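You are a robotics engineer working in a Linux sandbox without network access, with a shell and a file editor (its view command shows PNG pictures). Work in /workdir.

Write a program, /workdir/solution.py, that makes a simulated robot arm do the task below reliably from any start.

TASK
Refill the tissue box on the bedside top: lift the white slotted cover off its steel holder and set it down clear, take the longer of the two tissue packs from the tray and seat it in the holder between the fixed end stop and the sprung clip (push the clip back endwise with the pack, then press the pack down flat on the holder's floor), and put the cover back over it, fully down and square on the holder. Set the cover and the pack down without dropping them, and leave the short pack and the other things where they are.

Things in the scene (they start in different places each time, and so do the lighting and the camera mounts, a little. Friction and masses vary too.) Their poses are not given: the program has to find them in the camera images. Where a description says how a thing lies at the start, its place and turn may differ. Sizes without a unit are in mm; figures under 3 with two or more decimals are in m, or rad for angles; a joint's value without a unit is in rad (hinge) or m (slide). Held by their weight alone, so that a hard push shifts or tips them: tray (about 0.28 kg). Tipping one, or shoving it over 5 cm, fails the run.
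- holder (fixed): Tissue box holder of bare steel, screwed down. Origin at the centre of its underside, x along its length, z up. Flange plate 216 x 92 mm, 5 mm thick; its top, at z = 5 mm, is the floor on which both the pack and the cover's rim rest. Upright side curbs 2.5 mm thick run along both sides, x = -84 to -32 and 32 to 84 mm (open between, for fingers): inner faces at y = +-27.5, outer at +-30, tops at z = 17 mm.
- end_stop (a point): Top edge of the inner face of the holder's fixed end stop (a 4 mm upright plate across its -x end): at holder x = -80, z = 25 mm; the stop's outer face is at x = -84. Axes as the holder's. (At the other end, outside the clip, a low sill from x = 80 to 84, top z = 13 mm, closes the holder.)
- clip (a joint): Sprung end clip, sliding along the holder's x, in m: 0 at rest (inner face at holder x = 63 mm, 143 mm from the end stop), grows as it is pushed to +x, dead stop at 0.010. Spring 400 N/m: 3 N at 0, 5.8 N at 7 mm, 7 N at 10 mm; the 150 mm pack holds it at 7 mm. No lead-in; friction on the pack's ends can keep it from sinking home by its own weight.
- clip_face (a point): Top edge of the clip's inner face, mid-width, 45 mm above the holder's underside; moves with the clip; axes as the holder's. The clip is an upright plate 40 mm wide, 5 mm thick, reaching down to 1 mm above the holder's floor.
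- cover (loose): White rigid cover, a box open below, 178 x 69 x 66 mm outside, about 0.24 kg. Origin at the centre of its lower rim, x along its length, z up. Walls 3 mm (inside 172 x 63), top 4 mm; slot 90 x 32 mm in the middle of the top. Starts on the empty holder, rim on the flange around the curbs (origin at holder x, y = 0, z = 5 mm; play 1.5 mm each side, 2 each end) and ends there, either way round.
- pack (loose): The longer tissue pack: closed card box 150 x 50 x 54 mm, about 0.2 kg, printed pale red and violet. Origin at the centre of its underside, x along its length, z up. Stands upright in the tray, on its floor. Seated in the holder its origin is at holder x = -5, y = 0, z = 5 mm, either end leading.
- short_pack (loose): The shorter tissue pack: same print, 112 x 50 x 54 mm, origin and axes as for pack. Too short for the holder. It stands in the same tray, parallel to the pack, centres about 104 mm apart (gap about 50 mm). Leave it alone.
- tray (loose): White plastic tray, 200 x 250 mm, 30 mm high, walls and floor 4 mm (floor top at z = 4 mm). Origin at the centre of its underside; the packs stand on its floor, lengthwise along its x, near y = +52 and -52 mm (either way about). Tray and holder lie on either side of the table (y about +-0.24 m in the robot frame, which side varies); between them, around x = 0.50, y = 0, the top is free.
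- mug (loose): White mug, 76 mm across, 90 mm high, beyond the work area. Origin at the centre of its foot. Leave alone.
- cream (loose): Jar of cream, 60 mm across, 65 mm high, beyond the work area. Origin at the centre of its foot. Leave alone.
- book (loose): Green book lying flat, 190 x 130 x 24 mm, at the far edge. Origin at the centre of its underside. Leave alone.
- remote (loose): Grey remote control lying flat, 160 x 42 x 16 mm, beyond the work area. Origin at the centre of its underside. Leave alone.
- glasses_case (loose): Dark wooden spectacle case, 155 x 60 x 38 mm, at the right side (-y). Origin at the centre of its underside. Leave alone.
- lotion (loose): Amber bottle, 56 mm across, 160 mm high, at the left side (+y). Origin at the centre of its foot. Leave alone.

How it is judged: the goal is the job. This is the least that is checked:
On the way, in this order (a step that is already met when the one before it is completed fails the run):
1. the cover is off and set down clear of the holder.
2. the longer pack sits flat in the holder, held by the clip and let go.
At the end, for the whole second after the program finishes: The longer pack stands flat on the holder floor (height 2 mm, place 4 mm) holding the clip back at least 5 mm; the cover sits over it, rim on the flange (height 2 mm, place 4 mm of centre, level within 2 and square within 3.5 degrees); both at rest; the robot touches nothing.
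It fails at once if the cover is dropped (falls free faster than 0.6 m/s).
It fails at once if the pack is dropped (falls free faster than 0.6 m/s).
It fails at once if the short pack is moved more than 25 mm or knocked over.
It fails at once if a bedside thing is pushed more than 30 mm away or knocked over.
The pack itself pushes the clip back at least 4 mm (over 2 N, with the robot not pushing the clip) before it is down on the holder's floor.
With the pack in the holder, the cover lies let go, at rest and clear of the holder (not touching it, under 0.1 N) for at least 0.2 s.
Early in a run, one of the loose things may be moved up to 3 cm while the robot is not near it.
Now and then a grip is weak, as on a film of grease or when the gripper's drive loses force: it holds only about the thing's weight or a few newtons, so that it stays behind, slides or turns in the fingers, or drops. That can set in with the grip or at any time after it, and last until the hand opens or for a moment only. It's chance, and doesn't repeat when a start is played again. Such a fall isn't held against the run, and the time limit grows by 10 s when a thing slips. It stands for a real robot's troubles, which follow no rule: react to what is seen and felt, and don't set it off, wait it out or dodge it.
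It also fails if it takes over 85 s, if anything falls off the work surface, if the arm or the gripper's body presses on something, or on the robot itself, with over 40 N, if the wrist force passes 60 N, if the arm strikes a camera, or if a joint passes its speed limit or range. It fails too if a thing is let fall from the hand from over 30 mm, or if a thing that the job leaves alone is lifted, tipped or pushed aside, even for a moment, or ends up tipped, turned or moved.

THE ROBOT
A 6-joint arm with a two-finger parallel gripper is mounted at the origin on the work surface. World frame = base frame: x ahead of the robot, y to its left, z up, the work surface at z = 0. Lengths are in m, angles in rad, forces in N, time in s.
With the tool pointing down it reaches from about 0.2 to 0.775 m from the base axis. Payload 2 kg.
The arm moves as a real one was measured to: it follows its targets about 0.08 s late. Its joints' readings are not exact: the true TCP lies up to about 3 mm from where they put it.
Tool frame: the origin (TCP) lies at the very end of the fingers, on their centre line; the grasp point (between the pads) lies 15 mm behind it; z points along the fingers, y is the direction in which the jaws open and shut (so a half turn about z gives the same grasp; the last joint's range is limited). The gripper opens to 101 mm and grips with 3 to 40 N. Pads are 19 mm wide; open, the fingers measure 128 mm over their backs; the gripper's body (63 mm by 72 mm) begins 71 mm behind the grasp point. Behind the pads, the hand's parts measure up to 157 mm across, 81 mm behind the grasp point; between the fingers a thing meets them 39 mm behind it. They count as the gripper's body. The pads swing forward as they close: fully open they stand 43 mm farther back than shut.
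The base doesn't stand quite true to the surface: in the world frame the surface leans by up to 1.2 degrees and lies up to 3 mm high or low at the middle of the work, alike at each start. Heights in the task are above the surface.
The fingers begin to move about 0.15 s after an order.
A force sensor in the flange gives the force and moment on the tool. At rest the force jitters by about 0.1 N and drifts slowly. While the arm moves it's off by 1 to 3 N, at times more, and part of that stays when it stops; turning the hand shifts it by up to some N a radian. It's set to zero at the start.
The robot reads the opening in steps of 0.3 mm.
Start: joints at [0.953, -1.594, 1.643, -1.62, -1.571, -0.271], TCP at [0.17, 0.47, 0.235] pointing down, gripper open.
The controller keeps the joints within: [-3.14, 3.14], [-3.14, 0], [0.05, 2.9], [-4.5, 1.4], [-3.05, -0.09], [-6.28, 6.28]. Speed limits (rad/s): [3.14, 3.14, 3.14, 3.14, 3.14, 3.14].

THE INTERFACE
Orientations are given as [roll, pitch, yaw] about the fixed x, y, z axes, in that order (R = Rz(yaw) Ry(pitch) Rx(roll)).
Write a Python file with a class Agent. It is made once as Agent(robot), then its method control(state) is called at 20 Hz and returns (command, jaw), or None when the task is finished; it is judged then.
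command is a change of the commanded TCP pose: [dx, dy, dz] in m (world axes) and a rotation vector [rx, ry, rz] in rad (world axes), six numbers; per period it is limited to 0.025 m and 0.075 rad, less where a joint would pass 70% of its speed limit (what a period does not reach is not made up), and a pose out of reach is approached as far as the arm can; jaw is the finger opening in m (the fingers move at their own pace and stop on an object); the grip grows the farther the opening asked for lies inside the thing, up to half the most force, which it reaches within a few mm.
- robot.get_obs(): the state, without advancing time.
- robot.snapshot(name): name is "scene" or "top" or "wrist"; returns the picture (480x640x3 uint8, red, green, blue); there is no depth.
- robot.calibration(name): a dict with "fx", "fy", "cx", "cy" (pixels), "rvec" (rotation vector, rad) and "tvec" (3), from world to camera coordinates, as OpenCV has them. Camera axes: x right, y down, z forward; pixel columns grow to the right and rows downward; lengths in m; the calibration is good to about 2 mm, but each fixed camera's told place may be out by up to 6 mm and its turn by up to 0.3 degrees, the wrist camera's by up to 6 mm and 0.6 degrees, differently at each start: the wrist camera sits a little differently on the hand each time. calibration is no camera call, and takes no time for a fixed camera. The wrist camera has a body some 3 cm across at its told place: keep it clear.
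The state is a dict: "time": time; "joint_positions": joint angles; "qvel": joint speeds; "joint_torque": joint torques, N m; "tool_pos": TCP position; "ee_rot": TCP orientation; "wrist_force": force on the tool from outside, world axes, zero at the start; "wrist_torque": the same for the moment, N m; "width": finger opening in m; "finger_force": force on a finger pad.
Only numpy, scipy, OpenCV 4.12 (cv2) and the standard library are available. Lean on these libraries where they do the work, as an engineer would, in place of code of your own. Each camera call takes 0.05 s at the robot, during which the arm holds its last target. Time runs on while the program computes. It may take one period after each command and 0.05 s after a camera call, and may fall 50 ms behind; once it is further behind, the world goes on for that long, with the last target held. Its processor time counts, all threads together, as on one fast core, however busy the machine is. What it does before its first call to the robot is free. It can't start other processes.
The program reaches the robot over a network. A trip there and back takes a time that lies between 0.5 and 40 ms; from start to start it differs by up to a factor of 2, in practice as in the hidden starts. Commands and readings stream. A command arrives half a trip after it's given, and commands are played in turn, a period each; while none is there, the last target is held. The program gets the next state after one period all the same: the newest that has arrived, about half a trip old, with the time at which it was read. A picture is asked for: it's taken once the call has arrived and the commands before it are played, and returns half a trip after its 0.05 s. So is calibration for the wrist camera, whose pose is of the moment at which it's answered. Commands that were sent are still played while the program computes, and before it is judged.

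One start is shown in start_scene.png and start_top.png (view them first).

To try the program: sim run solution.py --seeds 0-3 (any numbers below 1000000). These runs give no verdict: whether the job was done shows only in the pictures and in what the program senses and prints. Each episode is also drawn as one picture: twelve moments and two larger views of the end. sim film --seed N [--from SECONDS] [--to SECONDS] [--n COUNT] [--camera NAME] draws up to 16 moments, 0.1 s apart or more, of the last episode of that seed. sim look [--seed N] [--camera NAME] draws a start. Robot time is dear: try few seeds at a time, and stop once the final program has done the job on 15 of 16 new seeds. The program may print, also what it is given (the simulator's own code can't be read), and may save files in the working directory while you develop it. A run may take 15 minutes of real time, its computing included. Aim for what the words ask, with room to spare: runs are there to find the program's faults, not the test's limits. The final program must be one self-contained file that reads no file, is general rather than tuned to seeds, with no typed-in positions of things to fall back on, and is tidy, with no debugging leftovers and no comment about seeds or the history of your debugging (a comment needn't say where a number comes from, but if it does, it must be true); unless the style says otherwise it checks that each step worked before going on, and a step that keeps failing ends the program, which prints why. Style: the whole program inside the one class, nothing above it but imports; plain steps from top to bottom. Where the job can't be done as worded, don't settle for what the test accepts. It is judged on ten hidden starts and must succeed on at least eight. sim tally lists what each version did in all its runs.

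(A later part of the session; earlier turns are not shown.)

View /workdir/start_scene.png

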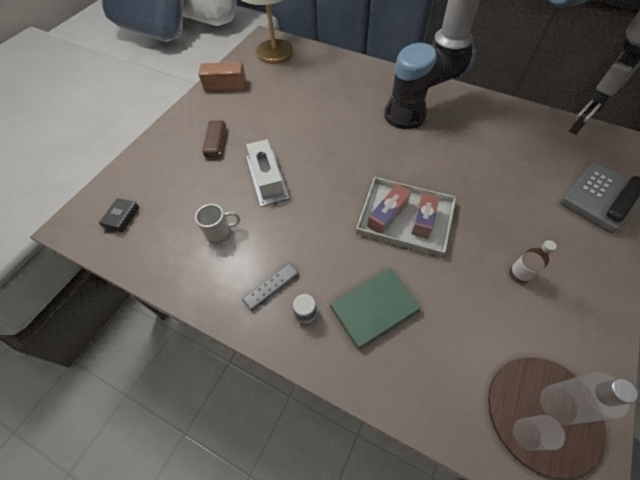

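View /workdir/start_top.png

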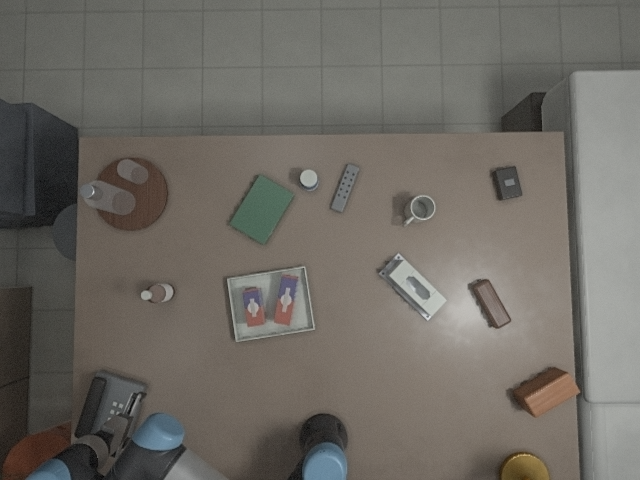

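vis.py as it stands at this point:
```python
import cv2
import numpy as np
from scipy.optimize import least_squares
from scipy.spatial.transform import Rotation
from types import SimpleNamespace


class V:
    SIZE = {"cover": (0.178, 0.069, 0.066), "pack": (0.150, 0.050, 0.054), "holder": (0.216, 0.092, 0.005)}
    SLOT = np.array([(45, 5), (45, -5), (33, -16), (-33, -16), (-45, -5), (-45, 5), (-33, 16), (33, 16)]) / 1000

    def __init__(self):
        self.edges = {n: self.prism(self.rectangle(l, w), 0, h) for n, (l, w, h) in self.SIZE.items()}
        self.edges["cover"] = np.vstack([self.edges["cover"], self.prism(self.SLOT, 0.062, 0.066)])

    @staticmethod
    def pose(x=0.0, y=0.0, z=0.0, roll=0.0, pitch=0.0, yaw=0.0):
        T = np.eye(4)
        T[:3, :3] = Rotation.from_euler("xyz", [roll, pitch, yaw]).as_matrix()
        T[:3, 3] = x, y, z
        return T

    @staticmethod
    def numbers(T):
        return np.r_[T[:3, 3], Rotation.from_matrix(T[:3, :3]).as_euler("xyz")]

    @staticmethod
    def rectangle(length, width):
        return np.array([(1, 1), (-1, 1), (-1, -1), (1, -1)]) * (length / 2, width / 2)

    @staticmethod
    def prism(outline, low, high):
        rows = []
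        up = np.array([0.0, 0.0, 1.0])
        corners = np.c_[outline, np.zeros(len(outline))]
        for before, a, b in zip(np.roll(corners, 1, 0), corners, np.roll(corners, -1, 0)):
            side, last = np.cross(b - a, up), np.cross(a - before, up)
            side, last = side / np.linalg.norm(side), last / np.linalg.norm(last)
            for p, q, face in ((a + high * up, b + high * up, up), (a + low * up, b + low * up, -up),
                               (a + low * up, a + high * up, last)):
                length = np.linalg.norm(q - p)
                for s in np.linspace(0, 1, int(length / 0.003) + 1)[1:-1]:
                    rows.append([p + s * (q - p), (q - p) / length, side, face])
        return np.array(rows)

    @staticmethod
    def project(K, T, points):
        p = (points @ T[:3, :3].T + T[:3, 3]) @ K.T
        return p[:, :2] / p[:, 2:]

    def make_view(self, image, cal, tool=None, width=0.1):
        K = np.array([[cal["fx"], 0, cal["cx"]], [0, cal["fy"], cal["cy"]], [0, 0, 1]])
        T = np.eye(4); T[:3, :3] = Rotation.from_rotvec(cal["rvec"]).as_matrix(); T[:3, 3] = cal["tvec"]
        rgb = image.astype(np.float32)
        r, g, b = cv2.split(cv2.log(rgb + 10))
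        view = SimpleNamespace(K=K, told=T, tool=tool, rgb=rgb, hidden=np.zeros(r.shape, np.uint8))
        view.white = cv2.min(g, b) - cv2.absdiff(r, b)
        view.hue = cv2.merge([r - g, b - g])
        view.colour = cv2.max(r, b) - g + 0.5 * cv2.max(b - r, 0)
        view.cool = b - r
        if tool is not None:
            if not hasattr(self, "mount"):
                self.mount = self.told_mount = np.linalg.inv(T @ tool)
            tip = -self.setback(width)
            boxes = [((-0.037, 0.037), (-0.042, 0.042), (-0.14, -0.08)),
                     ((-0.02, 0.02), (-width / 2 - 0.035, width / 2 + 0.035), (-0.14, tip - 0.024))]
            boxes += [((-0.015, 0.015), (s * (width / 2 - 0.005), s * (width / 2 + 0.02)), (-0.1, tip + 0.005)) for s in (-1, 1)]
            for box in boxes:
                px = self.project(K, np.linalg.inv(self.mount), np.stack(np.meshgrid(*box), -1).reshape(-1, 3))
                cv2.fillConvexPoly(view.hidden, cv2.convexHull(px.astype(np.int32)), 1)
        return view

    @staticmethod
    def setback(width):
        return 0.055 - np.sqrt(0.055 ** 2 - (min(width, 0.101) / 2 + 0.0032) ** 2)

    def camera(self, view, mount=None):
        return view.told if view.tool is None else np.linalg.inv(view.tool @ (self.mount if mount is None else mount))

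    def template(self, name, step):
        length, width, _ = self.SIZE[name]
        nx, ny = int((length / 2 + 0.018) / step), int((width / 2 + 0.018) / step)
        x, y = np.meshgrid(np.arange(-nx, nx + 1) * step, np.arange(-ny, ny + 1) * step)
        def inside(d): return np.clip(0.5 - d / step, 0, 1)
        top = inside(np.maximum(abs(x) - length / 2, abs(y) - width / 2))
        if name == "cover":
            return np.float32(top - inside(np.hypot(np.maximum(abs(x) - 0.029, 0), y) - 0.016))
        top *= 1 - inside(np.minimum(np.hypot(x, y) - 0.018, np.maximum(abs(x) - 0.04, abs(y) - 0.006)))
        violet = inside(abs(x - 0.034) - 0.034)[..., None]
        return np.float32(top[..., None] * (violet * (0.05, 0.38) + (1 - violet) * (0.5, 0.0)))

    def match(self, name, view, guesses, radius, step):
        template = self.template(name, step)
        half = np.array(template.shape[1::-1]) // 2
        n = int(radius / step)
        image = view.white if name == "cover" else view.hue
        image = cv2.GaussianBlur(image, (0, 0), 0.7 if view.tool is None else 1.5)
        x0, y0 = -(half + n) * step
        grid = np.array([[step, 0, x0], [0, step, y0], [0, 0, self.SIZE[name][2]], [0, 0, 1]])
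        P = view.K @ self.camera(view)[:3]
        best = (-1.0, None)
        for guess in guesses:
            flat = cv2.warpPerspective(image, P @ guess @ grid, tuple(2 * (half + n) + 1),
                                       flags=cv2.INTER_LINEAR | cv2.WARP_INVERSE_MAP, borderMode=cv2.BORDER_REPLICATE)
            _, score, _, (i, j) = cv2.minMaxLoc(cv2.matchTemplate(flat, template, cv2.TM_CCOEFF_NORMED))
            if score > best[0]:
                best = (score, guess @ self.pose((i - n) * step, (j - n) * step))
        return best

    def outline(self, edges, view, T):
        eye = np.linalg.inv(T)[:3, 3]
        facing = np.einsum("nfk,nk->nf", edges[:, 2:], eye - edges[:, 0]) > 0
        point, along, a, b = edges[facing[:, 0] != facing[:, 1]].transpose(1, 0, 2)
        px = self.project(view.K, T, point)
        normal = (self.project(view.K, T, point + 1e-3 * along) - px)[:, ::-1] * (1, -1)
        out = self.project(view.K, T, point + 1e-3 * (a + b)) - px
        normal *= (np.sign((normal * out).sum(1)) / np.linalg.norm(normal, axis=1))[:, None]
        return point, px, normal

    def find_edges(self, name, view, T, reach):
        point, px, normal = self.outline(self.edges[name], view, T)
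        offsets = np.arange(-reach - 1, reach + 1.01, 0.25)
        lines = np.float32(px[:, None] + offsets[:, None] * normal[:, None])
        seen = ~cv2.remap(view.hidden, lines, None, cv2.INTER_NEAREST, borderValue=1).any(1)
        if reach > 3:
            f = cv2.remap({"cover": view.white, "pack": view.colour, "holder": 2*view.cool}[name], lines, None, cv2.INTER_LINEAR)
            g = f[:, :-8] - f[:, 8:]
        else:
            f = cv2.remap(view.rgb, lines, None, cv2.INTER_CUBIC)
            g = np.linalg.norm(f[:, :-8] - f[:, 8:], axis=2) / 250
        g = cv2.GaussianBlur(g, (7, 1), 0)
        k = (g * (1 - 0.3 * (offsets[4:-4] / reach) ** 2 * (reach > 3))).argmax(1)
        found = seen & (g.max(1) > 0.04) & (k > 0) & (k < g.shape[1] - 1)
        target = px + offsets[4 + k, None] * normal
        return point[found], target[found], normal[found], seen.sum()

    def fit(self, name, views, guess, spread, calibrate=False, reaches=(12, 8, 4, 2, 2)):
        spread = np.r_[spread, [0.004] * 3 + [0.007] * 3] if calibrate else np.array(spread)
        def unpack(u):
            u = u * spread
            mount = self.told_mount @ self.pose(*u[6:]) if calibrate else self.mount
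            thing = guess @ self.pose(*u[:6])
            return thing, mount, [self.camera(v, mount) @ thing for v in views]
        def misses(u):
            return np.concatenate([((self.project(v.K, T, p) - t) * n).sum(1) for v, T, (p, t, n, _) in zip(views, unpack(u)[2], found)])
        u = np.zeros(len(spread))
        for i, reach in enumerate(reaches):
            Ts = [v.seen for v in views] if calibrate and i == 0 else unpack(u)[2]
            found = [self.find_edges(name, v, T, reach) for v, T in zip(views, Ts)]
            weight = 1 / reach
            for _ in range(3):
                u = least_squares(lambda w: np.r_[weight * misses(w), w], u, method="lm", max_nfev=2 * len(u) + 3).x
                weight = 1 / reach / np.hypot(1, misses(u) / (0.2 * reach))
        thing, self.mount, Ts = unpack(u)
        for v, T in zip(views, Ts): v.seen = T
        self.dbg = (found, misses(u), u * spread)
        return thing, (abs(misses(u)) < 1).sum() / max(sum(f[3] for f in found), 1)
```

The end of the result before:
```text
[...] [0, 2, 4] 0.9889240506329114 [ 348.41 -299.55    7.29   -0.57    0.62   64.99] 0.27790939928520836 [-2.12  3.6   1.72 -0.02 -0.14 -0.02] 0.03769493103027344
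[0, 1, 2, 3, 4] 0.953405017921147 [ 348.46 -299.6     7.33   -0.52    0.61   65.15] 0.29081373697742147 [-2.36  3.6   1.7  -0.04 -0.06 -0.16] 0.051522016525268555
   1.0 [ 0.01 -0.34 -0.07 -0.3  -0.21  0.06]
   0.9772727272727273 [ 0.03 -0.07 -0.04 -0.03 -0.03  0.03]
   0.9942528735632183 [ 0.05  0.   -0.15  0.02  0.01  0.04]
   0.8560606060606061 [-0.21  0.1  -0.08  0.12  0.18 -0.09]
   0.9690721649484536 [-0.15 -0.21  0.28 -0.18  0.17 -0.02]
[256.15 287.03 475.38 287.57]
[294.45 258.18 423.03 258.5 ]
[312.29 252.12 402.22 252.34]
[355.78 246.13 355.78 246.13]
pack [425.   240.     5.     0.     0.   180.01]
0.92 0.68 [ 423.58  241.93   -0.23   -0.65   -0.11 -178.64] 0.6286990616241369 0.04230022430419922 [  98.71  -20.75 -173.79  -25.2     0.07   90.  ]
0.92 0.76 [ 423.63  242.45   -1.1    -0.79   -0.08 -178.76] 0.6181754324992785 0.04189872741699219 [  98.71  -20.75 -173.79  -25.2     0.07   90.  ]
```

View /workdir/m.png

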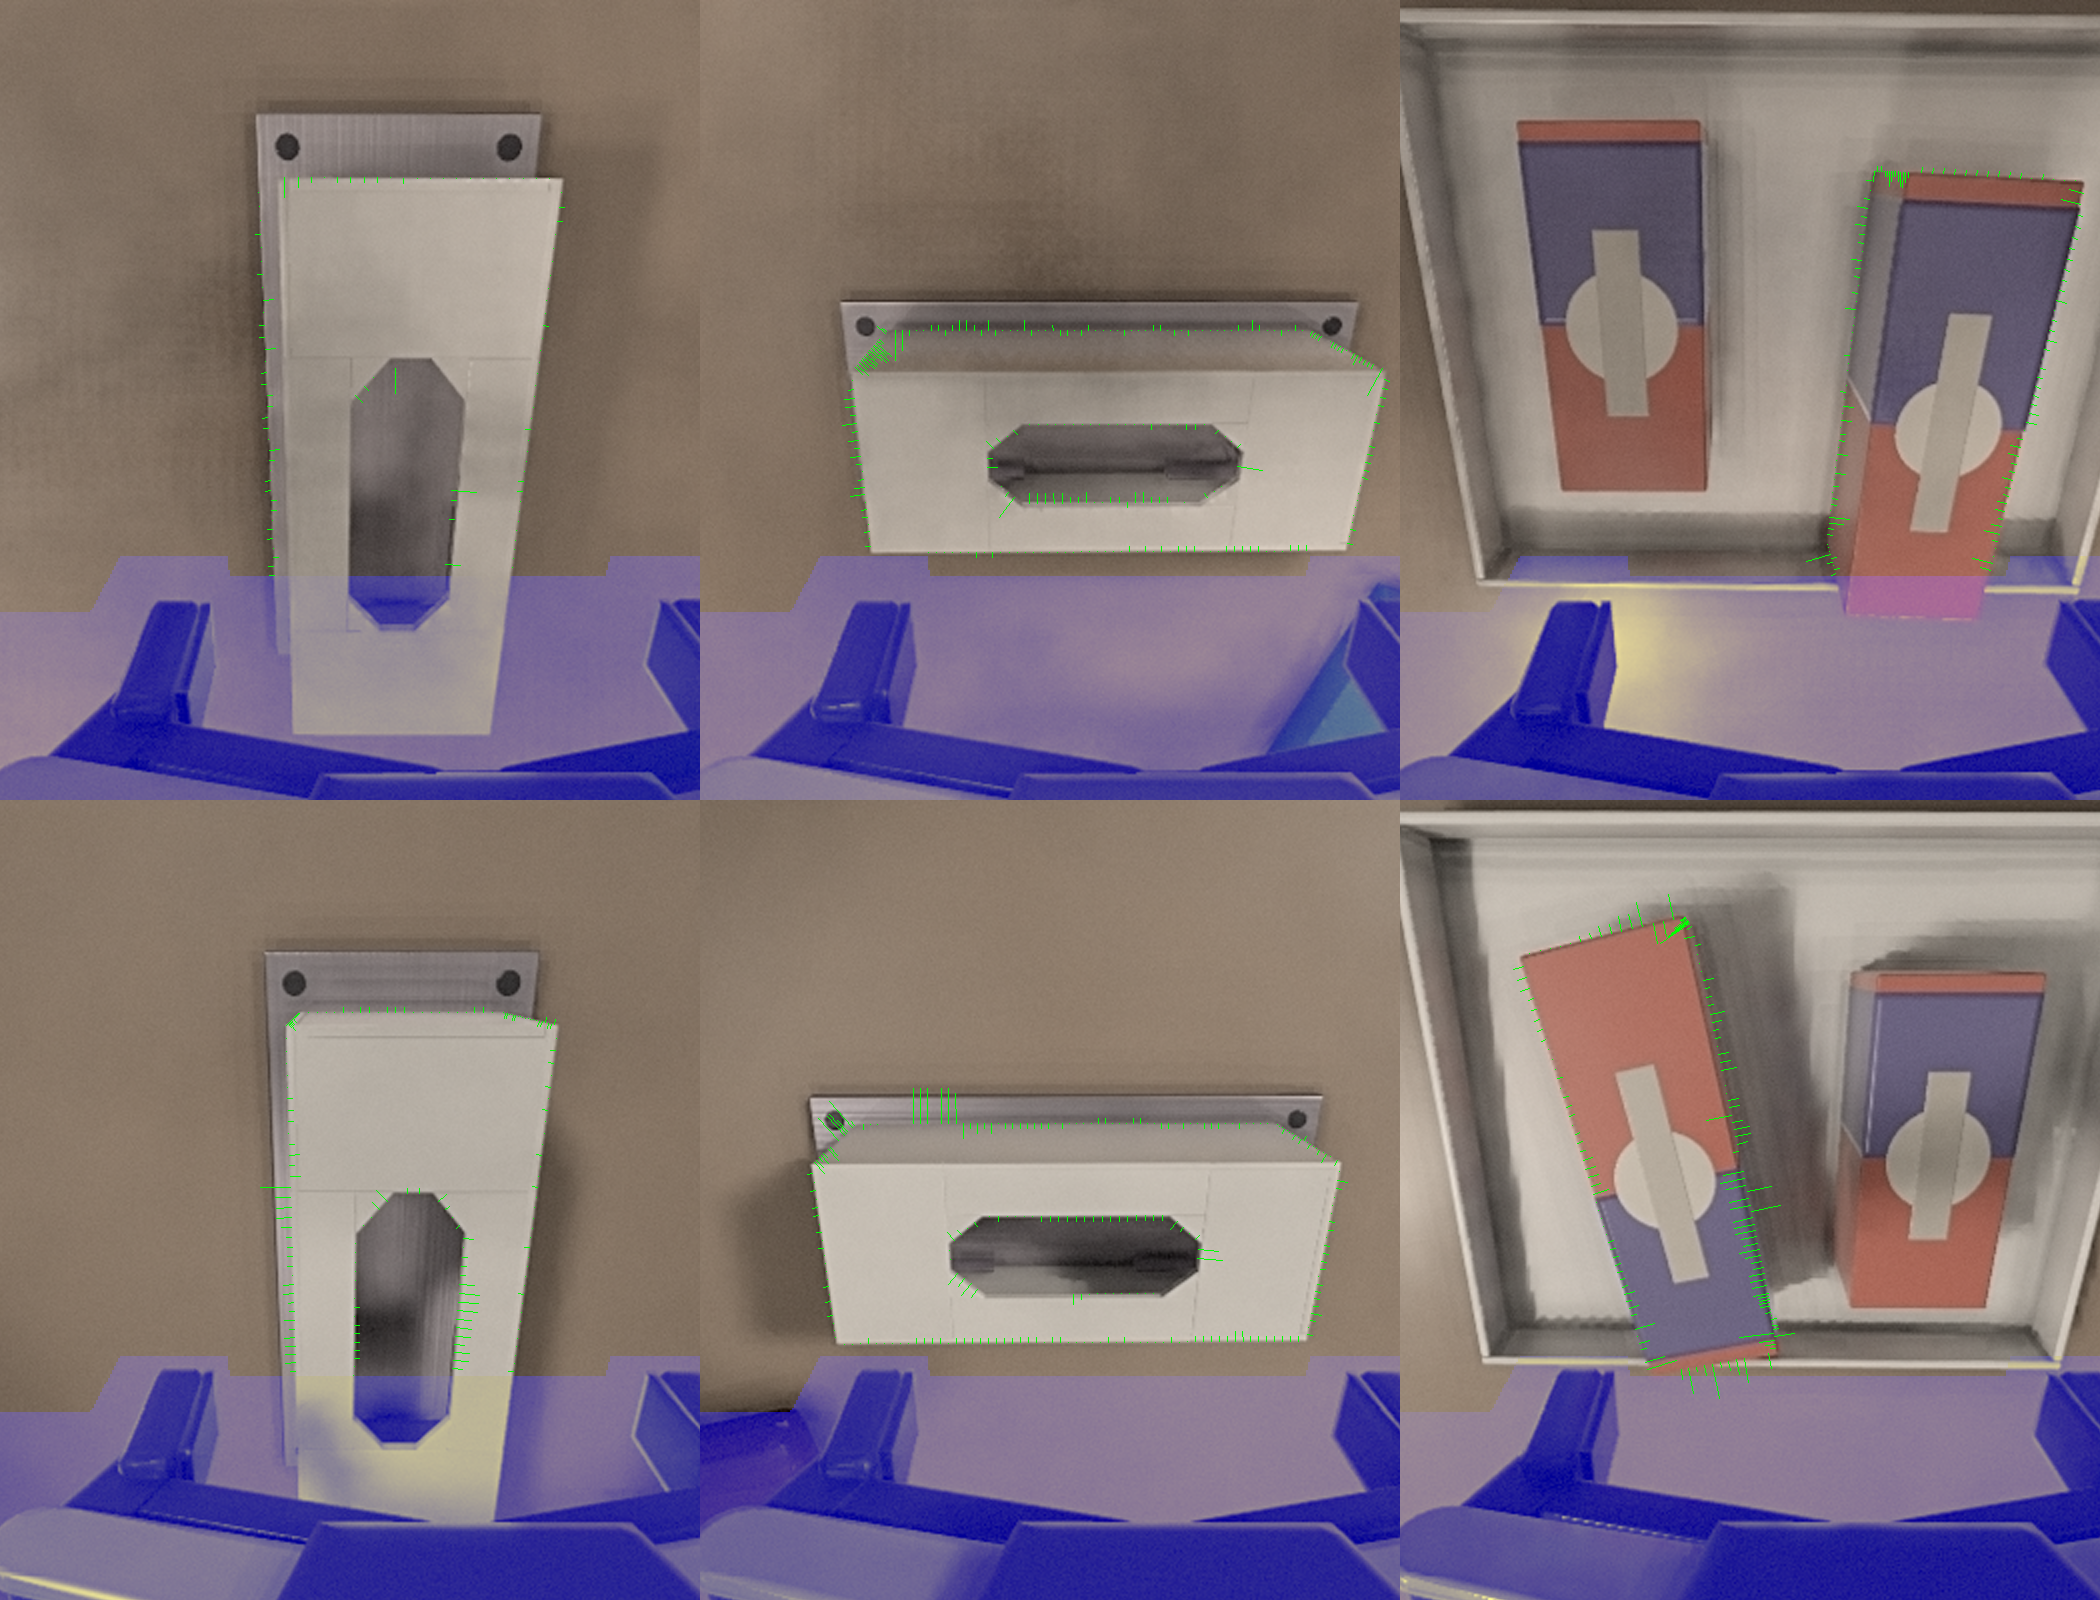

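```bash
cd /workdir; cat > a4.py <<'E'
import pickle,glob,numpy as np,cv2
np.set_printoptions(precision=2,suppress=True,linewidth=150)
d=pickle.load(open(sorted(glob.glob('d/p1*'))[1],'rb'))
L=d['log']
for st,p in L[60:120:2]+L[-64::2]:
    print(round(st['time'],2),(st['tool_pos']-p)*1000,round(abs(st['qvel']).max(),3),st['wrist_force'],st['width'],st['finger_force'])
cv2.imwrite('m.png',cv2.resize(d['views'][6][1][40:300,190:490,::-1],None,fx=4,fy=4,interpolation=cv2.INTER_NEAREST))
E
python3 a4.py
```

View /workdir/m.png

```text
3.05 [-2.75 11.6   0.22] 0.325 [ 0.5  -0.47 -0.99] 0.10082 0.0
3.15 [-2.23  9.32  0.15] 0.268 [ 0.2  -1.15  0.17] 0.10082 0.0
3.25 [-1.65  6.86  0.08] 0.204 [-0.11  0.08  1.  ] 0.10082 0.0
3.35 [-1.04  4.23  0.01] 0.134 [ 0.64 -0.09  0.41] 0.10082 0.0
3.45 [-0.38  1.43 -0.06] 0.058 [ 0.   -0.77 -0.24] 0.10082 0.0
3.55 [-0.05  0.08 -0.06] 0.006 [ 0.46 -0.34 -0.59] 0.10082 0.0
3.65 [-0.01 -0.01 -0.03] 0.001 [ 0.32  0.26 -0.57] 0.10082 0.0
3.75 [-0.   -0.   -0.01] 0.001 [ 0.4   0.17 -0.23] 0.10082 0.0
3.91 [ 0.06 -0.08  4.75] 0.114 [0.39 0.13 0.56] 0.10082 0.0
4.01 [ 0.17 -0.26 11.25] 0.334 [ 1.49 -0.09  1.18] 0.10082 0.0
4.11 [ 0.15 -0.23 14.47] 0.479 [-0.24  0.01  0.86] 0.10082 0.0
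4.21 [ 0.09 -0.12 14.4 ] 0.512 [ 1.41 -0.33  0.83] 0.10082 0.0
4.31 [-0.02  0.03 10.94] 0.429 [ 0.   -0.19  0.58] 0.10082 0.0
4.41 [-0.15  0.21  4.14] 0.219 [ 1.18  0.24 -0.21] 0.10082 0.0
4.51 [-0.12  0.17  0.16] 0.035 [0.18 0.32 0.13] 0.10082 0.0
4.61 [-0.03  0.03 -0.05] 0.004 [ 0.55 -0.23  0.46] 0.10082 0.0
4.71 [ 0.    0.   -0.01] 0.001 [ 0.66 -0.29  0.78] 0.10082 0.0
4.87 [ 0.07 -0.1   4.99] 0.128 [-0.28  0.11  1.28] 0.10082 0.0
4.97 [ 0.21 -0.3  11.25] 0.358 [-0.22  0.81  0.89] 0.10082 0.0
5.07 [ 0.15 -0.2  13.33] 0.478 [0.33 0.64 0.6 ] 0.10082 0.0
5.17 [ 0.02 -0.03 11.02] 0.442 [ 1.22 -0.36  0.43] 0.10082 0.0
5.27 [-0.15  0.21  4.36] 0.238 [ 0.55  0.   -0.99] 0.10082 0.0
5.37 [-0.14  0.19  0.18] 0.038 [ 0.64 -0.41 -0.34] 0.10082 0.0
5.47 [-0.03  0.05 -0.06] 0.004 [ 0.74 -0.42  0.  ] 0.10082 0.0
5.57 [-0.    0.   -0.01] 0.001 [ 0.84 -0.8   0.03] 0.10082 0.0
5.72 [-0.01  0.01 -0.33] 0.113 [ 1.1  -0.01 -0.01] 0.10082 0.0
5.83 [-0.02  0.02 -0.87] 0.375 [ 0.28 -0.54  1.03] 0.10082 0.0
5.92 [-0.02  0.03 -1.35] 0.628 [-0.1  -0.49 -0.15] 0.10082 0.0
6.03 [-0.01  0.01 -1.75] 0.847 [-0.09 -0.5  -0.58] 0.10082 0.0
6.12 [-0.01  0.01 -2.07] 1.027 [-0.09  0.21 -0.69] 0.10082 0.0
15.5 [-0.13 -0.03 -0.04] 0.012 [ 2.79 -1.62  0.42] 0.10082 0.0
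15.6 [-0.02 -0.   -0.03] 0.002 [ 3.05 -1.04  0.05] 0.10082 0.0
15.76 [ 0.    0.   -0.01] 0.002 [ 2.82 -1.24  0.06] 0.10082 0.0
15.86 [ 0.  0. -0.] 0.001 [ 3.2  -1.51  0.26] 0.10082 0.0
15.96 [ 0.  0. -0.] 0.001 [ 2.88 -1.47  0.36] 0.094572 0.0
16.06 [ 0.  0. -0.] 0.002 [ 2.84 -1.57  0.58] 0.084916 0.0
16.16 [ 0.  0. -0.] 0.001 [ 2.93 -1.55  0.47] 0.071852 0.0
16.26 [ 0.   -0.   -0.01] 0.001 [ 3.09 -1.6   0.22] 0.069012 0.0
16.36 [ 0.  0. -0.] 0.002 [ 2.95 -1.5   0.35] 0.069012 0.0
16.46 [ 0.  0. -0.] 0.002 [ 2.93 -1.38  0.28] 0.069012 0.0
16.56 [ 0.  0. -0.] 0.001 [ 3.22 -1.6   0.22] 0.069012 0.0
16.66 [ 0.  0. -0.] 0.001 [ 2.86 -1.57  0.41] 0.069012 0.0
16.82 [ 0.  0. -0.] 0.001 [ 2.97 -1.46  0.24] 0.069012 0.0
16.92 [ 0.  0. -0.] 0.002 [ 2.77 -1.44  0.28] 0.069012 0.0
17.02 [ 0.    0.   -0.01] 0.002 [ 2.79 -1.32  0.13] 0.057652 0.0
17.12 [-0.   -0.   -0.01] 0.001 [ 2.82 -1.6   0.37] 0.049984 0.0
17.22 [ 0.  0. -0.] 0.001 [ 2.86 -1.44  0.51] 0.049984 0.0
17.32 [ 0.  0. -0.] 0.002 [ 2.87 -1.45  0.35] 0.049984 0.0
17.42 [ 0.  0. -0.] 0.002 [ 2.63 -1.56  0.39] 0.049984 0.0
17.52 [ 0.    0.   -0.01] 0.002 [ 3.08 -1.42  0.26] 0.049984 0.0
17.62 [ 0.  0. -0.] 0.001 [ 2.72 -1.47  0.27] 0.049984 0.0
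17.72 [ 0.  0. -0.] 0.001 [ 3.   -1.47  0.26] 0.049984 0.0
17.88 [ 0.  0. -0.] 0.001 [ 2.89 -1.6   0.42] 0.049984 0.0
17.98 [ 0.  0. -0.] 0.001 [ 3.04 -1.65  0.55] 0.049984 0.0
18.07 [ 0.  0. -0.] 0.001 [ 3.03 -1.55  0.04] 0.038624000000000006 0.0
18.18 [ 0.  0. -0.] 0.002 [ 2.87 -1.39  0.18] 0.025844000000000002 0.0
18.27 [ 0.  0. -0.] 0.002 [ 2.83 -1.37  0.3 ] 0.013348 0.0
18.38 [ 0.    0.   -0.01] 0.002 [ 2.95 -1.35  0.25] 0.0008520000000000001 0.0
18.48 [ 0.  0. -0.] 0.002 [ 2.95 -1.64  0.42] -0.0 0.0
18.57 [ 0.  0. -0.] 0.002 [ 2.85 -1.57  0.55] -0.0 0.0
18.68 [ 0.  0. -0.] 0.0 [ 2.9  -1.42  0.4 ] -0.0 0.0
18.77 [ 0.    0.   -0.01] 0.001 [ 2.82 -1.55  0.63] -0.0 0.0
```

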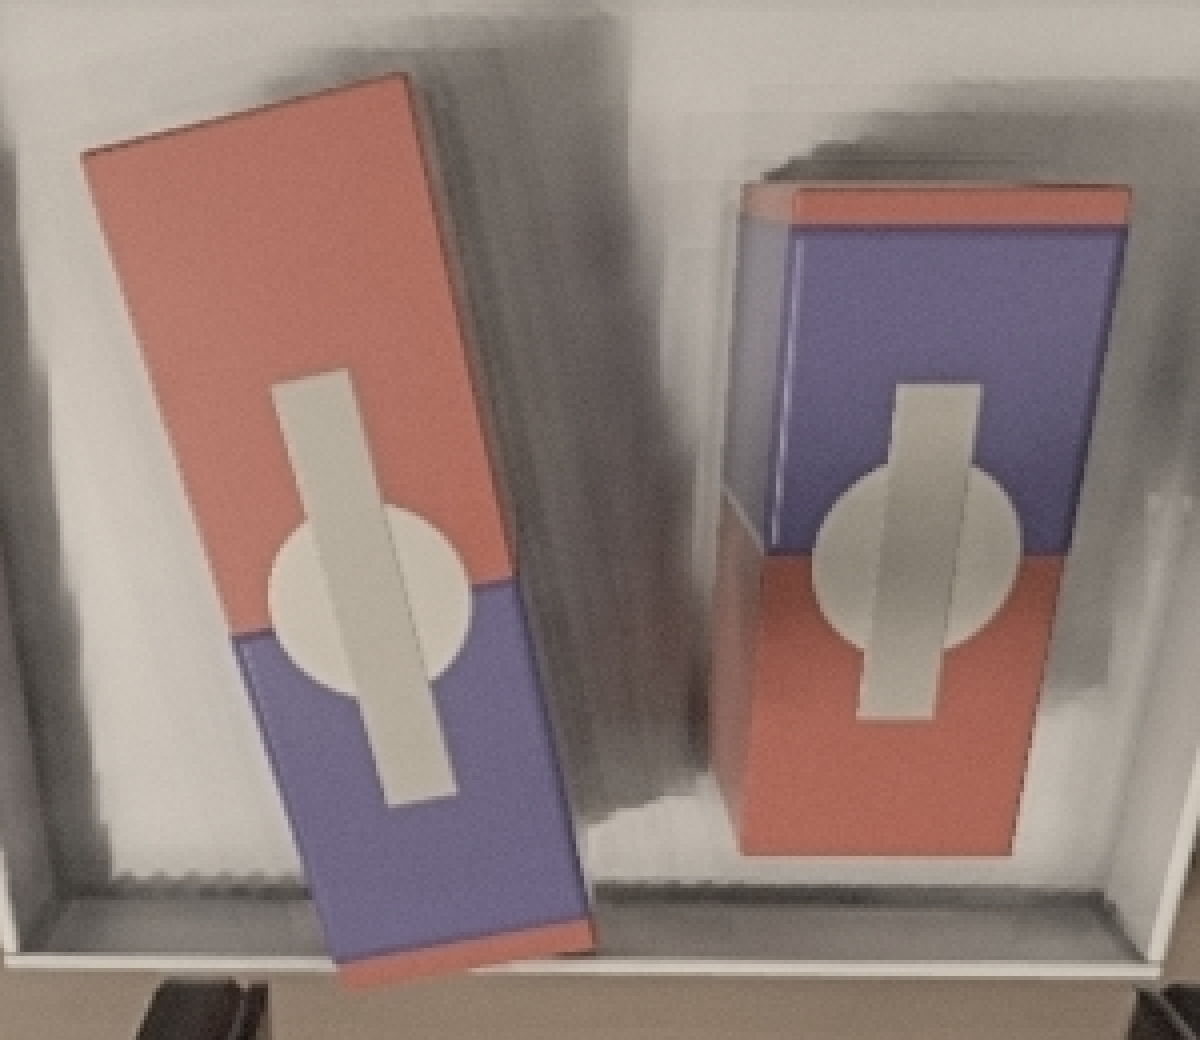

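```bash
cd /workdir; cat > solution.py <<'E'
from itertools import product
from types import SimpleNamespace

import cv2
import numpy as np
from numpy.linalg import inv, norm
from scipy.optimize import least_squares
from scipy.spatial.transform import Rotation


class Agent:
    """Refills the tissue box. Poses are 4 x 4 matrices; units are m, rad, N and s.

    The steps are generators that yield one command per period; job() lists them in order.
    """

    PERIOD = 0.05
    SIZE = {"cover": (0.178, 0.069, 0.066), "pack": (0.150, 0.050, 0.054), "holder": (0.216, 0.092, 0.005)}
    SLOT = np.array([(45, 5), (45, -5), (33, -16), (-33, -16), (-45, -5), (-45, 5), (-33, 16), (33, 16)]) / 1000
    FLOOR = 0.005
    GRASP_DEPTH = 0.047

    class Fault(Exception):
        """A check has shown that a step did not work."""

    def __init__(self, robot):
        cv2.setNumThreads(1)
        self.edges = {
            "cover": np.vstack([self.prism(self.rectangle(0.178, 0.069), 0, 0.066), self.prism(self.SLOT, 0.062, 0.066)]),
            "pack": self.prism(self.rectangle(0.150, 0.050), 0.0535, 0.054),
            "holder": self.prism(self.rectangle(0.216, 0.092), 0, 0.005),
        }
        self.robot = robot
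        self.state = robot.get_obs()
        self.target = self.tool()
        self.jaw = 0.101
        self.lens, wrist = self.calibration("wrist")
        self.mount = self.told_mount = inv(wrist @ self.tool())
        self.where = {}
        self.held = None
        self.steps = self.job()

    def control(self, state):
        self.state = state
        command = next(self.steps, None)
        return None if command is None else (command, self.jaw)

    #JOB
    # ---------------------------------------------------------------- moving

    def tool(self):
        return self.pose(*self.state["tool_pos"], *self.state["ee_rot"])

    def step(self, shift=(0, 0, 0), turn=(0, 0, 0)):
        """One period's command."""
        self.target = self.pose(*shift) @ self.target
        self.target[:3, :3] = Rotation.from_rotvec(turn).as_matrix() @ self.target[:3, :3]
        yield np.r_[shift, turn].astype(float)

    def wait(self, seconds):
        """Holds still; returns the mean of the last few force readings."""
        forces = []
        for _ in range(round(seconds / self.PERIOD)):
            yield from self.step()
            forces.append(self.state["wrist_force"])
        return np.mean(forces[-3:], axis=0)

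    def move(self, goal, speed=0.4, limit=12.0):
        """A smooth straight move that backs off and raises a Fault if it runs into something."""
        start, end = self.target[:3, 3], goal[:3, 3]
        turn = Rotation.from_matrix(goal[:3, :3] @ self.target[:3, :3].T).as_rotvec()
        length, angle = norm(end - start), norm(turn)
        wrist_turn = abs(np.angle(complex(*end[:2]) / complex(*start[:2])) - turn[2])
        seconds = max(1.5 * length / speed, 1.5 * angle / 1.4, 1.5 * wrist_turn / 1.7,
                      np.sqrt(6 * length / 1.5), np.sqrt(6 * angle / 6.0))
        s = np.linspace(0, 1, int(seconds / self.PERIOD) + 2)
        rest = self.state["wrist_force"]
        for share in np.diff(3 * s ** 2 - 2 * s ** 3):
            yield from self.step(share * (end - start), share * turn)
            force = self.state["wrist_force"] - rest
            if norm(force) > limit:
                yield from self.step(self.state["tool_pos"] - self.target[:3, 3] + 0.003 * force / norm(force))
                yield from self.wait(0.3)
                raise self.Fault("the hand ran into something")

    def feel(self, direction, distance, force, speed=0.01, rest=None):
        """Creeps along a direction; returns whether it met the force within the distance."""
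        if rest is None:
            rest = yield from self.wait(0.25)
        count = max(int(np.ceil(distance / speed / self.PERIOD)), 1)
        for stride in [distance / count] * count + [0.0] * 3:
            yield from self.step(stride * direction)
            if (rest - self.state["wrist_force"]) @ direction > force:
                yield from self.step((self.state["tool_pos"] - self.target[:3, 3]) @ direction * direction)
                return True
        return False

    # ---------------------------------------------------------------- seeing

    def calibration(self, name):
        """The camera matrix and the told world-to-camera pose."""
        c = self.robot.calibration(name)
        pose = self.pose(*c["tvec"], *Rotation.from_rotvec(c["rvec"]).as_euler("xyz"))
        return np.array([[c["fx"], 0, c["cx"]], [0, c["fy"], c["cy"]], [0, 0, 1]]), pose

    def look(self):
        """Lets the arm come to rest and takes a wrist picture."""
        yield from self.wait(0.2)
        image = self.robot.snapshot("wrist")
        self.state = self.robot.get_obs()
        return self.wrist_view(image, self.tool(), self.state["width"])

    @staticmethod
    def view(image, **camera):
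        """A picture with the colour measures that tell the things from their surroundings."""
        rgb = image.astype(np.float32)
        r, g, b = cv2.split(cv2.log(rgb + 10))
        likeness = {"cover": cv2.min(g, b) - cv2.absdiff(r, b),
                    "pack": cv2.max(r, b) - g + 0.5 * cv2.max(b - r, 0),
                    "holder": 2 * (b - r)}
        return SimpleNamespace(rgb=rgb, hue=cv2.merge([r - g, b - g]), likeness=likeness, **camera)

    def wrist_view(self, image, tool, width):
        """A wrist picture with a mask of what the gripper hides."""
        half = width / 2
        tip = np.sqrt(0.055 ** 2 - (half + 0.0032) ** 2) - 0.055  # the pads swing back as they open
        parts = [list(product((-0.035, 0.035), (-0.04, 0.04), (-0.13, -0.085)))]
        for side in (-1, 1):
            across = (side * (half - 0.004), side * (half + 0.018))
            parts.append(list(product((-0.013, 0.013), across, (tip - 0.035, tip + 0.004))))
            parts.append([*product((-0.013, 0.013), across, [tip - 0.03]),
                          *product((-0.02, 0.02), (side * half, side * (half + 0.034)), [tip - 0.04]),
                          *product((-0.02, 0.02), (0, side * 0.05), [-0.11])])
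        hidden = np.zeros(image.shape[:2], np.uint8)
        for part in parts:
            pixels = self.project(self.lens, inv(self.mount), np.array(part))
            cv2.fillConvexPoly(hidden, cv2.convexHull(pixels.astype(np.int32)), 1)
        return self.view(image, lens=self.lens, eye=inv(tool @ self.mount), tool=tool, hidden=hidden)

    def template(self, name, cell):
        """The top face of the cover or the pack with a border, drawn at one cell per pixel."""
        length, width, _ = self.SIZE[name]
        nx, ny = int((length / 2 + 0.018) / cell), int((width / 2 + 0.018) / cell)
        x, y = np.meshgrid(np.arange(-nx, nx + 1) * cell, np.arange(-ny, ny + 1) * cell)

        def inside(distance):
            return np.clip(0.5 - distance / cell, 0, 1)

        top = inside(np.maximum(abs(x) - length / 2, abs(y) - width / 2))
        if name == "cover":
            return np.float32(top - inside(np.hypot(np.maximum(abs(x) - 0.029, 0), y) - 0.016))
        top *= 1 - inside(np.minimum(np.hypot(x, y) - 0.018, np.maximum(abs(x) - 0.04, abs(y) - 0.006)))
        violet = inside(abs(x - 0.034) - 0.034)[..., None]
        return np.float32(top[..., None] * (violet * (0.05, 0.38) + (1 - violet) * (0.5, 0.0)))

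    def match(self, name, view, guesses, radius, cell):
        """Slides each guessed pose in its own plane to where the top face matches; best (score, pose) first."""
        template = self.template(name, cell)
        n = int(radius / cell)
        half = np.array(template.shape[1::-1]) // 2 + n
        image = view.likeness[name] if name == "cover" else view.hue
        metres_per_pixel = norm((view.eye @ guesses[0])[:3, 3]) / view.lens[0, 0]
        image = cv2.GaussianBlur(image, (0, 0), 0.5 * cell / metres_per_pixel)
        grid = np.array([[cell, 0, -half[0] * cell], [0, cell, -half[1] * cell], [0, 0, self.SIZE[name][2]], [0, 0, 1]])
        results = []
        for guess in guesses:
            flat = cv2.warpPerspective(image, view.lens @ view.eye[:3] @ guess @ grid, tuple(2 * half + 1),
                                       flags=cv2.INTER_LINEAR | cv2.WARP_INVERSE_MAP, borderMode=cv2.BORDER_REPLICATE)
            _, score, _, (i, j) = cv2.minMaxLoc(cv2.matchTemplate(flat, template, cv2.TM_CCOEFF_NORMED))
            results.append((score, guess @ self.pose((i - n) * cell, (j - n) * cell)))
        return sorted(results, key=lambda result: -result[0])

    def find_edges(self, name, view, seen, reach):
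        """Searches `reach` pixels to either side of the outline of a thing whose pose in the camera is `seen`."""
        edges = self.edges[name]
        facing = np.einsum("nfk,nk->nf", edges[:, 2:], inv(seen)[:3, 3] - edges[:, 0]) > 0
        points, along, face, other = edges[facing[:, 0] != facing[:, 1]].transpose(1, 0, 2)
        pixels = self.project(view.lens, seen, points)
        normals = (self.project(view.lens, seen, points + 0.001 * along) - pixels)[:, ::-1] * (1, -1)
        outward = self.project(view.lens, seen, points + 0.001 * (face + other)) - pixels
        normals *= (np.sign((normals * outward).sum(1)) / norm(normals, axis=1))[:, None]

        offsets = np.arange(-reach - 1, reach + 1.01, 0.25)
        lines = np.float32(pixels[:, None] + offsets[:, None] * normals[:, None])
        visible = ~cv2.remap(view.hidden, lines, None, cv2.INTER_NEAREST, borderValue=1).any(1)
        if reach > 3:
            samples = cv2.remap(view.likeness[name], lines, None, cv2.INTER_LINEAR)
            contrast = (samples[:, :-8] - samples[:, 8:]) * (1 - 0.6 * (offsets[4:-4] / reach) ** 2)
        else:
            samples = cv2.remap(view.rgb, lines, None, cv2.INTER_CUBIC)
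            contrast = norm(samples[:, :-8] - samples[:, 8:], axis=2) / 255
        contrast = cv2.GaussianBlur(contrast, (7, 1), 0)
        peak = contrast.argmax(1)
        found = visible & (contrast.max(1) > 0.04) & (peak > 0) & (peak < contrast.shape[1] - 1)
        pixels += offsets[4 + peak, None] * normals
        return SimpleNamespace(points=points[found], pixels=pixels[found], normals=normals[found], sought=visible.sum())

    def misses(self, found, seen):
        """How many pixels the model's outline lies from the edges that were found."""
        return ((self.project(self.lens, seen, found.points) - found.pixels) * found.normals).sum(1)

    @staticmethod
    def solve(misses, start, noise):
        """Least squares that discounts outliers, for unknowns scaled to a prior spread of one."""
        weight = 1 / noise
        for _ in range(3):
            start = least_squares(lambda u: np.r_[weight * misses(u), u], start, method="lm", ftol=1e-3).x
            weight = 1 / noise / np.hypot(1, misses(start) / (0.2 * noise))
        return start

    def fit(self, name, view, guesses, spread, enough=0.9):
        """Fits the outline from each guess; returns the best pose and the share of its outline that was found."""
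        best = (guesses[0], 0.0)
        for guess, reaches in product(guesses, ((4, 2, 2), (12, 8, 4, 2, 2))):
            u = np.zeros(6)
            seen = view.eye @ guess
            for reach in reaches:
                found = self.find_edges(name, view, seen @ self.pose(*u * spread), reach)
                u = self.solve(lambda v: self.misses(found, seen @ self.pose(*v * spread)), u, reach)
            change = self.pose(*u * spread)
            share = (abs(self.misses(found, seen @ change)) < 1).sum() / max(found.sought, 40)
            if share > best[1]:
                best = (guess @ change, share)
            if share > enough:
                break
        return best

    def calibrate(self, views, poses):
        """Finds how the camera really sits on the hand, so that all views of the cover agree; returns the cover."""
        found = [self.find_edges("cover", view, view.eye @ pose, 2) for view, pose in zip(views, poses)]

        def unpack(u):
            return (poses[-1] @ self.pose(*0.01 * u[:3], *0.03 * u[3:6]),
                    self.told_mount @ self.pose(*0.004 * u[6:9], *0.007 * u[9:]))

        def misses(u):
            cover, mount = unpack(u)
            return np.concatenate([self.misses(f, inv(view.tool @ mount) @ cover) for f, view in zip(found, views)])

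        u = self.solve(misses, np.zeros(12), 2)
        if np.mean(abs(misses(u)) < 1) < 0.8:
            raise self.Fault("the views of the cover do not agree")
        cover, self.mount = unpack(u)
        return cover

    # ---------------------------------------------------------------- geometry

    @staticmethod
    def pose(x=0.0, y=0.0, z=0.0, roll=0.0, pitch=0.0, yaw=0.0):
        pose = np.eye(4)
        pose[:3, :3] = Rotation.from_euler("xyz", [roll, pitch, yaw]).as_matrix()
        pose[:3, 3] = x, y, z
        return pose

    @staticmethod
    def offset(frame, pose):
        """x, y, z, roll, pitch and yaw of a pose in a frame."""
        relative = inv(frame) @ pose
        return np.r_[relative[:3, 3], Rotation.from_matrix(relative[:3, :3]).as_euler("xyz")]

    @staticmethod
    def project(lens, seen, points):
        rays = (points @ seen[:3, :3].T + seen[:3, 3]) @ lens.T
        return rays[:, :2] / rays[:, 2:]

    @staticmethod
    def rectangle(length, width):
        return np.array([(1, 1), (-1, 1), (-1, -1), (1, -1)]) * (length / 2, width / 2)

    @staticmethod
    def prism(outline, low, high):
        """Points along a prism's edges, each with its direction and its two faces' normals. A hole runs clockwise."""
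        up = np.array([0.0, 0.0, 1.0])
        corners = np.c_[outline, np.zeros(len(outline))]
        rows = []
        for before, a, b in zip(np.roll(corners, 1, 0), corners, np.roll(corners, -1, 0)):
            side, last = np.cross(b - a, up) / norm(b - a), np.cross(a - before, up) / norm(a - before)
            for p, q, face in ((a + high * up, b + high * up, up), (a + low * up, b + low * up, -up),
                               (a + low * up, a + high * up, last)):
                for s in np.linspace(0, 1, int(norm(q - p) / (0.012 if face is last else 0.003)) + 1)[1:-1]:
                    rows.append([p + s * (q - p), (q - p) / norm(q - p), side, face])
        return np.array(rows)
E
cp solution.py base.py
cat > job1.txt <<'E'
    def job(self):
        P=self.pose; U=np.r_[[1000]*3,[57.3]*3]; I=np.eye(4)
        lens, eye = self.calibration("top")
        top = self.view(self.robot.snapshot("top"), lens=lens, eye=eye)
        for name, turns in (("cover", 18), ("pack", 36)):
            score, self.where[name] = self.match(name, top, [P(0.5, 0, 0.005, yaw=np.radians(10 * i)) for i in range(turns)], 0.5, 0.005)[0]
        cover=self.facing(self.where['cover'])
        views,poses=[],[]
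        sg=np.sign(self.target[:3,0]@cover[:3,1])
        for h,pitch,yaw in ((0.06,0,sg*1.2),(0.11,-0.5,0),(0.03,0,0)):
            yield from self.move(cover@P(z=0.066,pitch=pitch,yaw=yaw)@P(z=h,roll=np.pi))
            view=yield from self.look()
            m=self.match('cover',view,[cover@P(yaw=a) for a in np.radians(np.arange(-12,13,3))],.04,.002)
            T,q=self.fit('cover',view,[m[0][1]],np.array([.01]*3+[.03]*3))
            print(q,self.offset(I,T)*U)
            views.append(view);poses.append(T);cover=T
        cover=self.calibrate(views,poses)
        print('cal',self.offset(I,cover)*U,(self.mount-self.told_mount)[:3,3]*1000)
        self.jaw=.082
        yield from self.wait(.3)
        grip=inv(P(z=.066-self.GRASP_DEPTH,roll=np.pi))
        yield from self.move(cover@inv(grip),.15)
        self.jaw=.055
        yield from self.wait(.6)
        for z in (0,.06):
            yield from self.move(cover@P(z=z)@inv(grip),.15)
            view=yield from self.look()
            T,q=self.fit('cover',view,[view.tool@grip],np.array([.01]*3+[.03]*3));print('held',q,self.offset(view.tool@grip,T)*U)
        mid=(cover[:3,3]+self.where['pack'][:3,3])/2
        d=(inv(cover)@np.r_[mid,1])
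        park=cover@P(d[0],d[1],-.005)
        yield from self.move(park@P(z=.06)@inv(grip))
        yield from self.move(park@P(z=.006)@inv(grip),.15)
        print((yield from self.feel(-park[:3,2],.015,4)),self.offset(park,self.target@grip)*U,self.state['time'])
        yield from self.wait(.3)
        self.jaw=.09
        yield from self.wait(.5)
        yield from self.move(park@P(z=.1,roll=np.pi))
        self.jaw=.101
        self.holder=cover@P(z=-.005)
        for x,z,pitch in ((0,.1,0),(0,.07,0),(0,.1,-.4),(0,.1,.3)):
            yield from self.move(self.holder@P(pitch=pitch)@P(x,0,z,roll=np.pi))
            view=yield from self.look()
            T,q=self.fit('holder',view,[self.holder],np.array([.01]*3+[.03]*3));print('holder',q,self.offset(self.holder,T)*U)
        pack=self.facing(self.where['pack'])
        yield from self.move(pack@P(z=.1,roll=np.pi))
        view=yield from self.look()
        m=self.match('pack',view,[self.where['pack']@P(yaw=a) for a in np.radians(np.arange(-18,19,3))],.05,.002)
        T,q=self.fit('pack',view,[m[0][1]],np.array([.01]*3+[.03]*3))
        print('pack',q,self.offset(self.holder,T)*U)
    def facing(self,T):
        return T if T[:3,0]@self.target[:3,0]>0 else T@self.pose(yaw=np.pi)
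E
cat > wrap.txt <<'E'

import pickle, time, traceback
np.set_printoptions(precision=2,suppress=True,linewidth=170)
Base=Agent
class Agent(Base):
    def __init__(s,r):
        s.log=[];s.pics=[];super().__init__(r)
    def wrist_view(s,im,tool,w):
        s.pics.append((s.state['time'],im,tool,w));return super().wrist_view(im,tool,w)
    def control(s,st):
        s.log.append((st,s.target.copy(),s.jaw))
        try: c=super().control(st)
        except Exception: print(traceback.format_exc());c=None
        if c is None:
            f=f'd/r_{time.time_ns()}.pk';print(f)
            pickle.dump({k:getattr(s,k,None) for k in('log','pics','mount','told_mount','lens','holder')},open(f,'wb'))
        return c
E
python3 -c "
open('p2.py','w').write(open('base.py').read().replace('    #JOB\n',open('job1.txt').read())+open('wrap.txt').read())"
sim run p2.py --seeds 5-6
python3 -c "
import pickle,glob,numpy as np,cv2
rows=[]
for f in sorted(glob.glob('d/r_*'))[-2:]:
    d=pickle.load(open(f,'rb'));ims=[v[1][:400,190:490,::-1] for v in d['pics']]
    rows.append(np.hstack([ims[i] for i in(4,5,6,7,8)]))
cv2.imwrite('m.png',cv2.resize(np.vstack(rows),None,fx=1.33,fy=1.33,interpolation=cv2.INTER_CUBIC))"
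```

View /workdir/m.png

```text
seed 5: ran (20.19 s, 0.25 s of it while the program computed)
  peaks (forces smoothed over 0.04 s; joint_speed as a share of its limit): {'wrist_N': 11.35, 'joint_speed': 0.64}
  printed:
    0.8697674418604651 [ 348.13 -294.73    7.2    -0.6     0.47   65.13]
    1.0 [ 353.18 -295.82    9.82   -0.49    0.91   65.01]
    0.9944444444444445 [ 352.26 -297.07    7.56   -0.34    0.94   64.97]
    cal [ 348.66 -299.93   10.8    -0.72    0.98   65.  ] [-3.26 -2.02 -3.24]
    held 0.9139784946236559 [ 0.51 -0.08 -0.51 -0.1  -0.2   0.  ]
    held 0.9139784946236559 [ 0.6  -0.13 -0.77 -0.18 -0.29 -0.06]
    True [-0.    0.    2.71  0.    0.   -0.  ] 11.2083
    holder 1.0 [ 0.07  0.   -5.65  0.12 -0.35 -0.12]
    holder 1.0 [ 0.13 -0.01 -5.2   0.09 -0.37 -0.11]
    holder 1.0 [ 1.4   0.09 -5.23  0.34 -0.94  0.06]
    holder 0.9473684210526315 [-2.9  -0.07 -5.09  0.45 -0.71 -0.04]
    pack 0.8865979381443299 [521.83 161.94   6.35  -1.23  -0.37 116.35]
    d/r_1799217771032853371.pk
seed 6: ran (11.12 s, 0.18 s of it while the program computed)
  peaks (forces smoothed over 0.04 s; joint_speed as a share of its limit): {'wrist_N': 40.18, 'joint_speed': 0.59}
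  printed:
    0.8938053097345132 [488.27 110.1   10.85   0.44   0.68  75.01]
    1.0 [488.59 109.91  11.31   0.3    1.2   75.07]
    0.9340659340659341 [489.96 111.72  11.49   0.16   1.23  74.99]
    cal [487.64 111.72   8.     0.1    0.89  74.9 ] [-1.28 -3.66  3.04]
    held 0.967741935483871 [ 0.2   0.31  0.39 -0.19  0.25 -0.13]
    held 0.9139784946236559 [ 0.84  0.22 -0.09 -0.22 -0.33 -0.02]
    Traceback (most recent call last):
      File "/workdir/p2.py", line 345, in control
        try: c=super().control(st)
               ~~~~~~~~~~~~~~~^^^^
      File "/workdir/p2.py", line 45, in control
        command = next(self.steps, None)
      File "/workdir/p2.py", line 80, in job
        yield from self.move(park@P(z=.006)@inv(grip),.15)
      File "/workdir/p2.py", line 135, in move
        raise self.Fault("the hand ran into something")
    program.Agent.Fault: the hand ran into something
    
    d/r_1799217765781604995.pk
seed 5 drawn, picture: /workdir/pics/film_12_5.png
seed 6 drawn, picture: /workdir/pics/film_12_6.png
2 run
Traceback (most recent call last):
  File "<string>", line 6, in <module>
    rows.append(np.hstack([ims[i] for i in(4,5,6,7,8)]))
                           ~~~^^^
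IndexError: list index out of range
```

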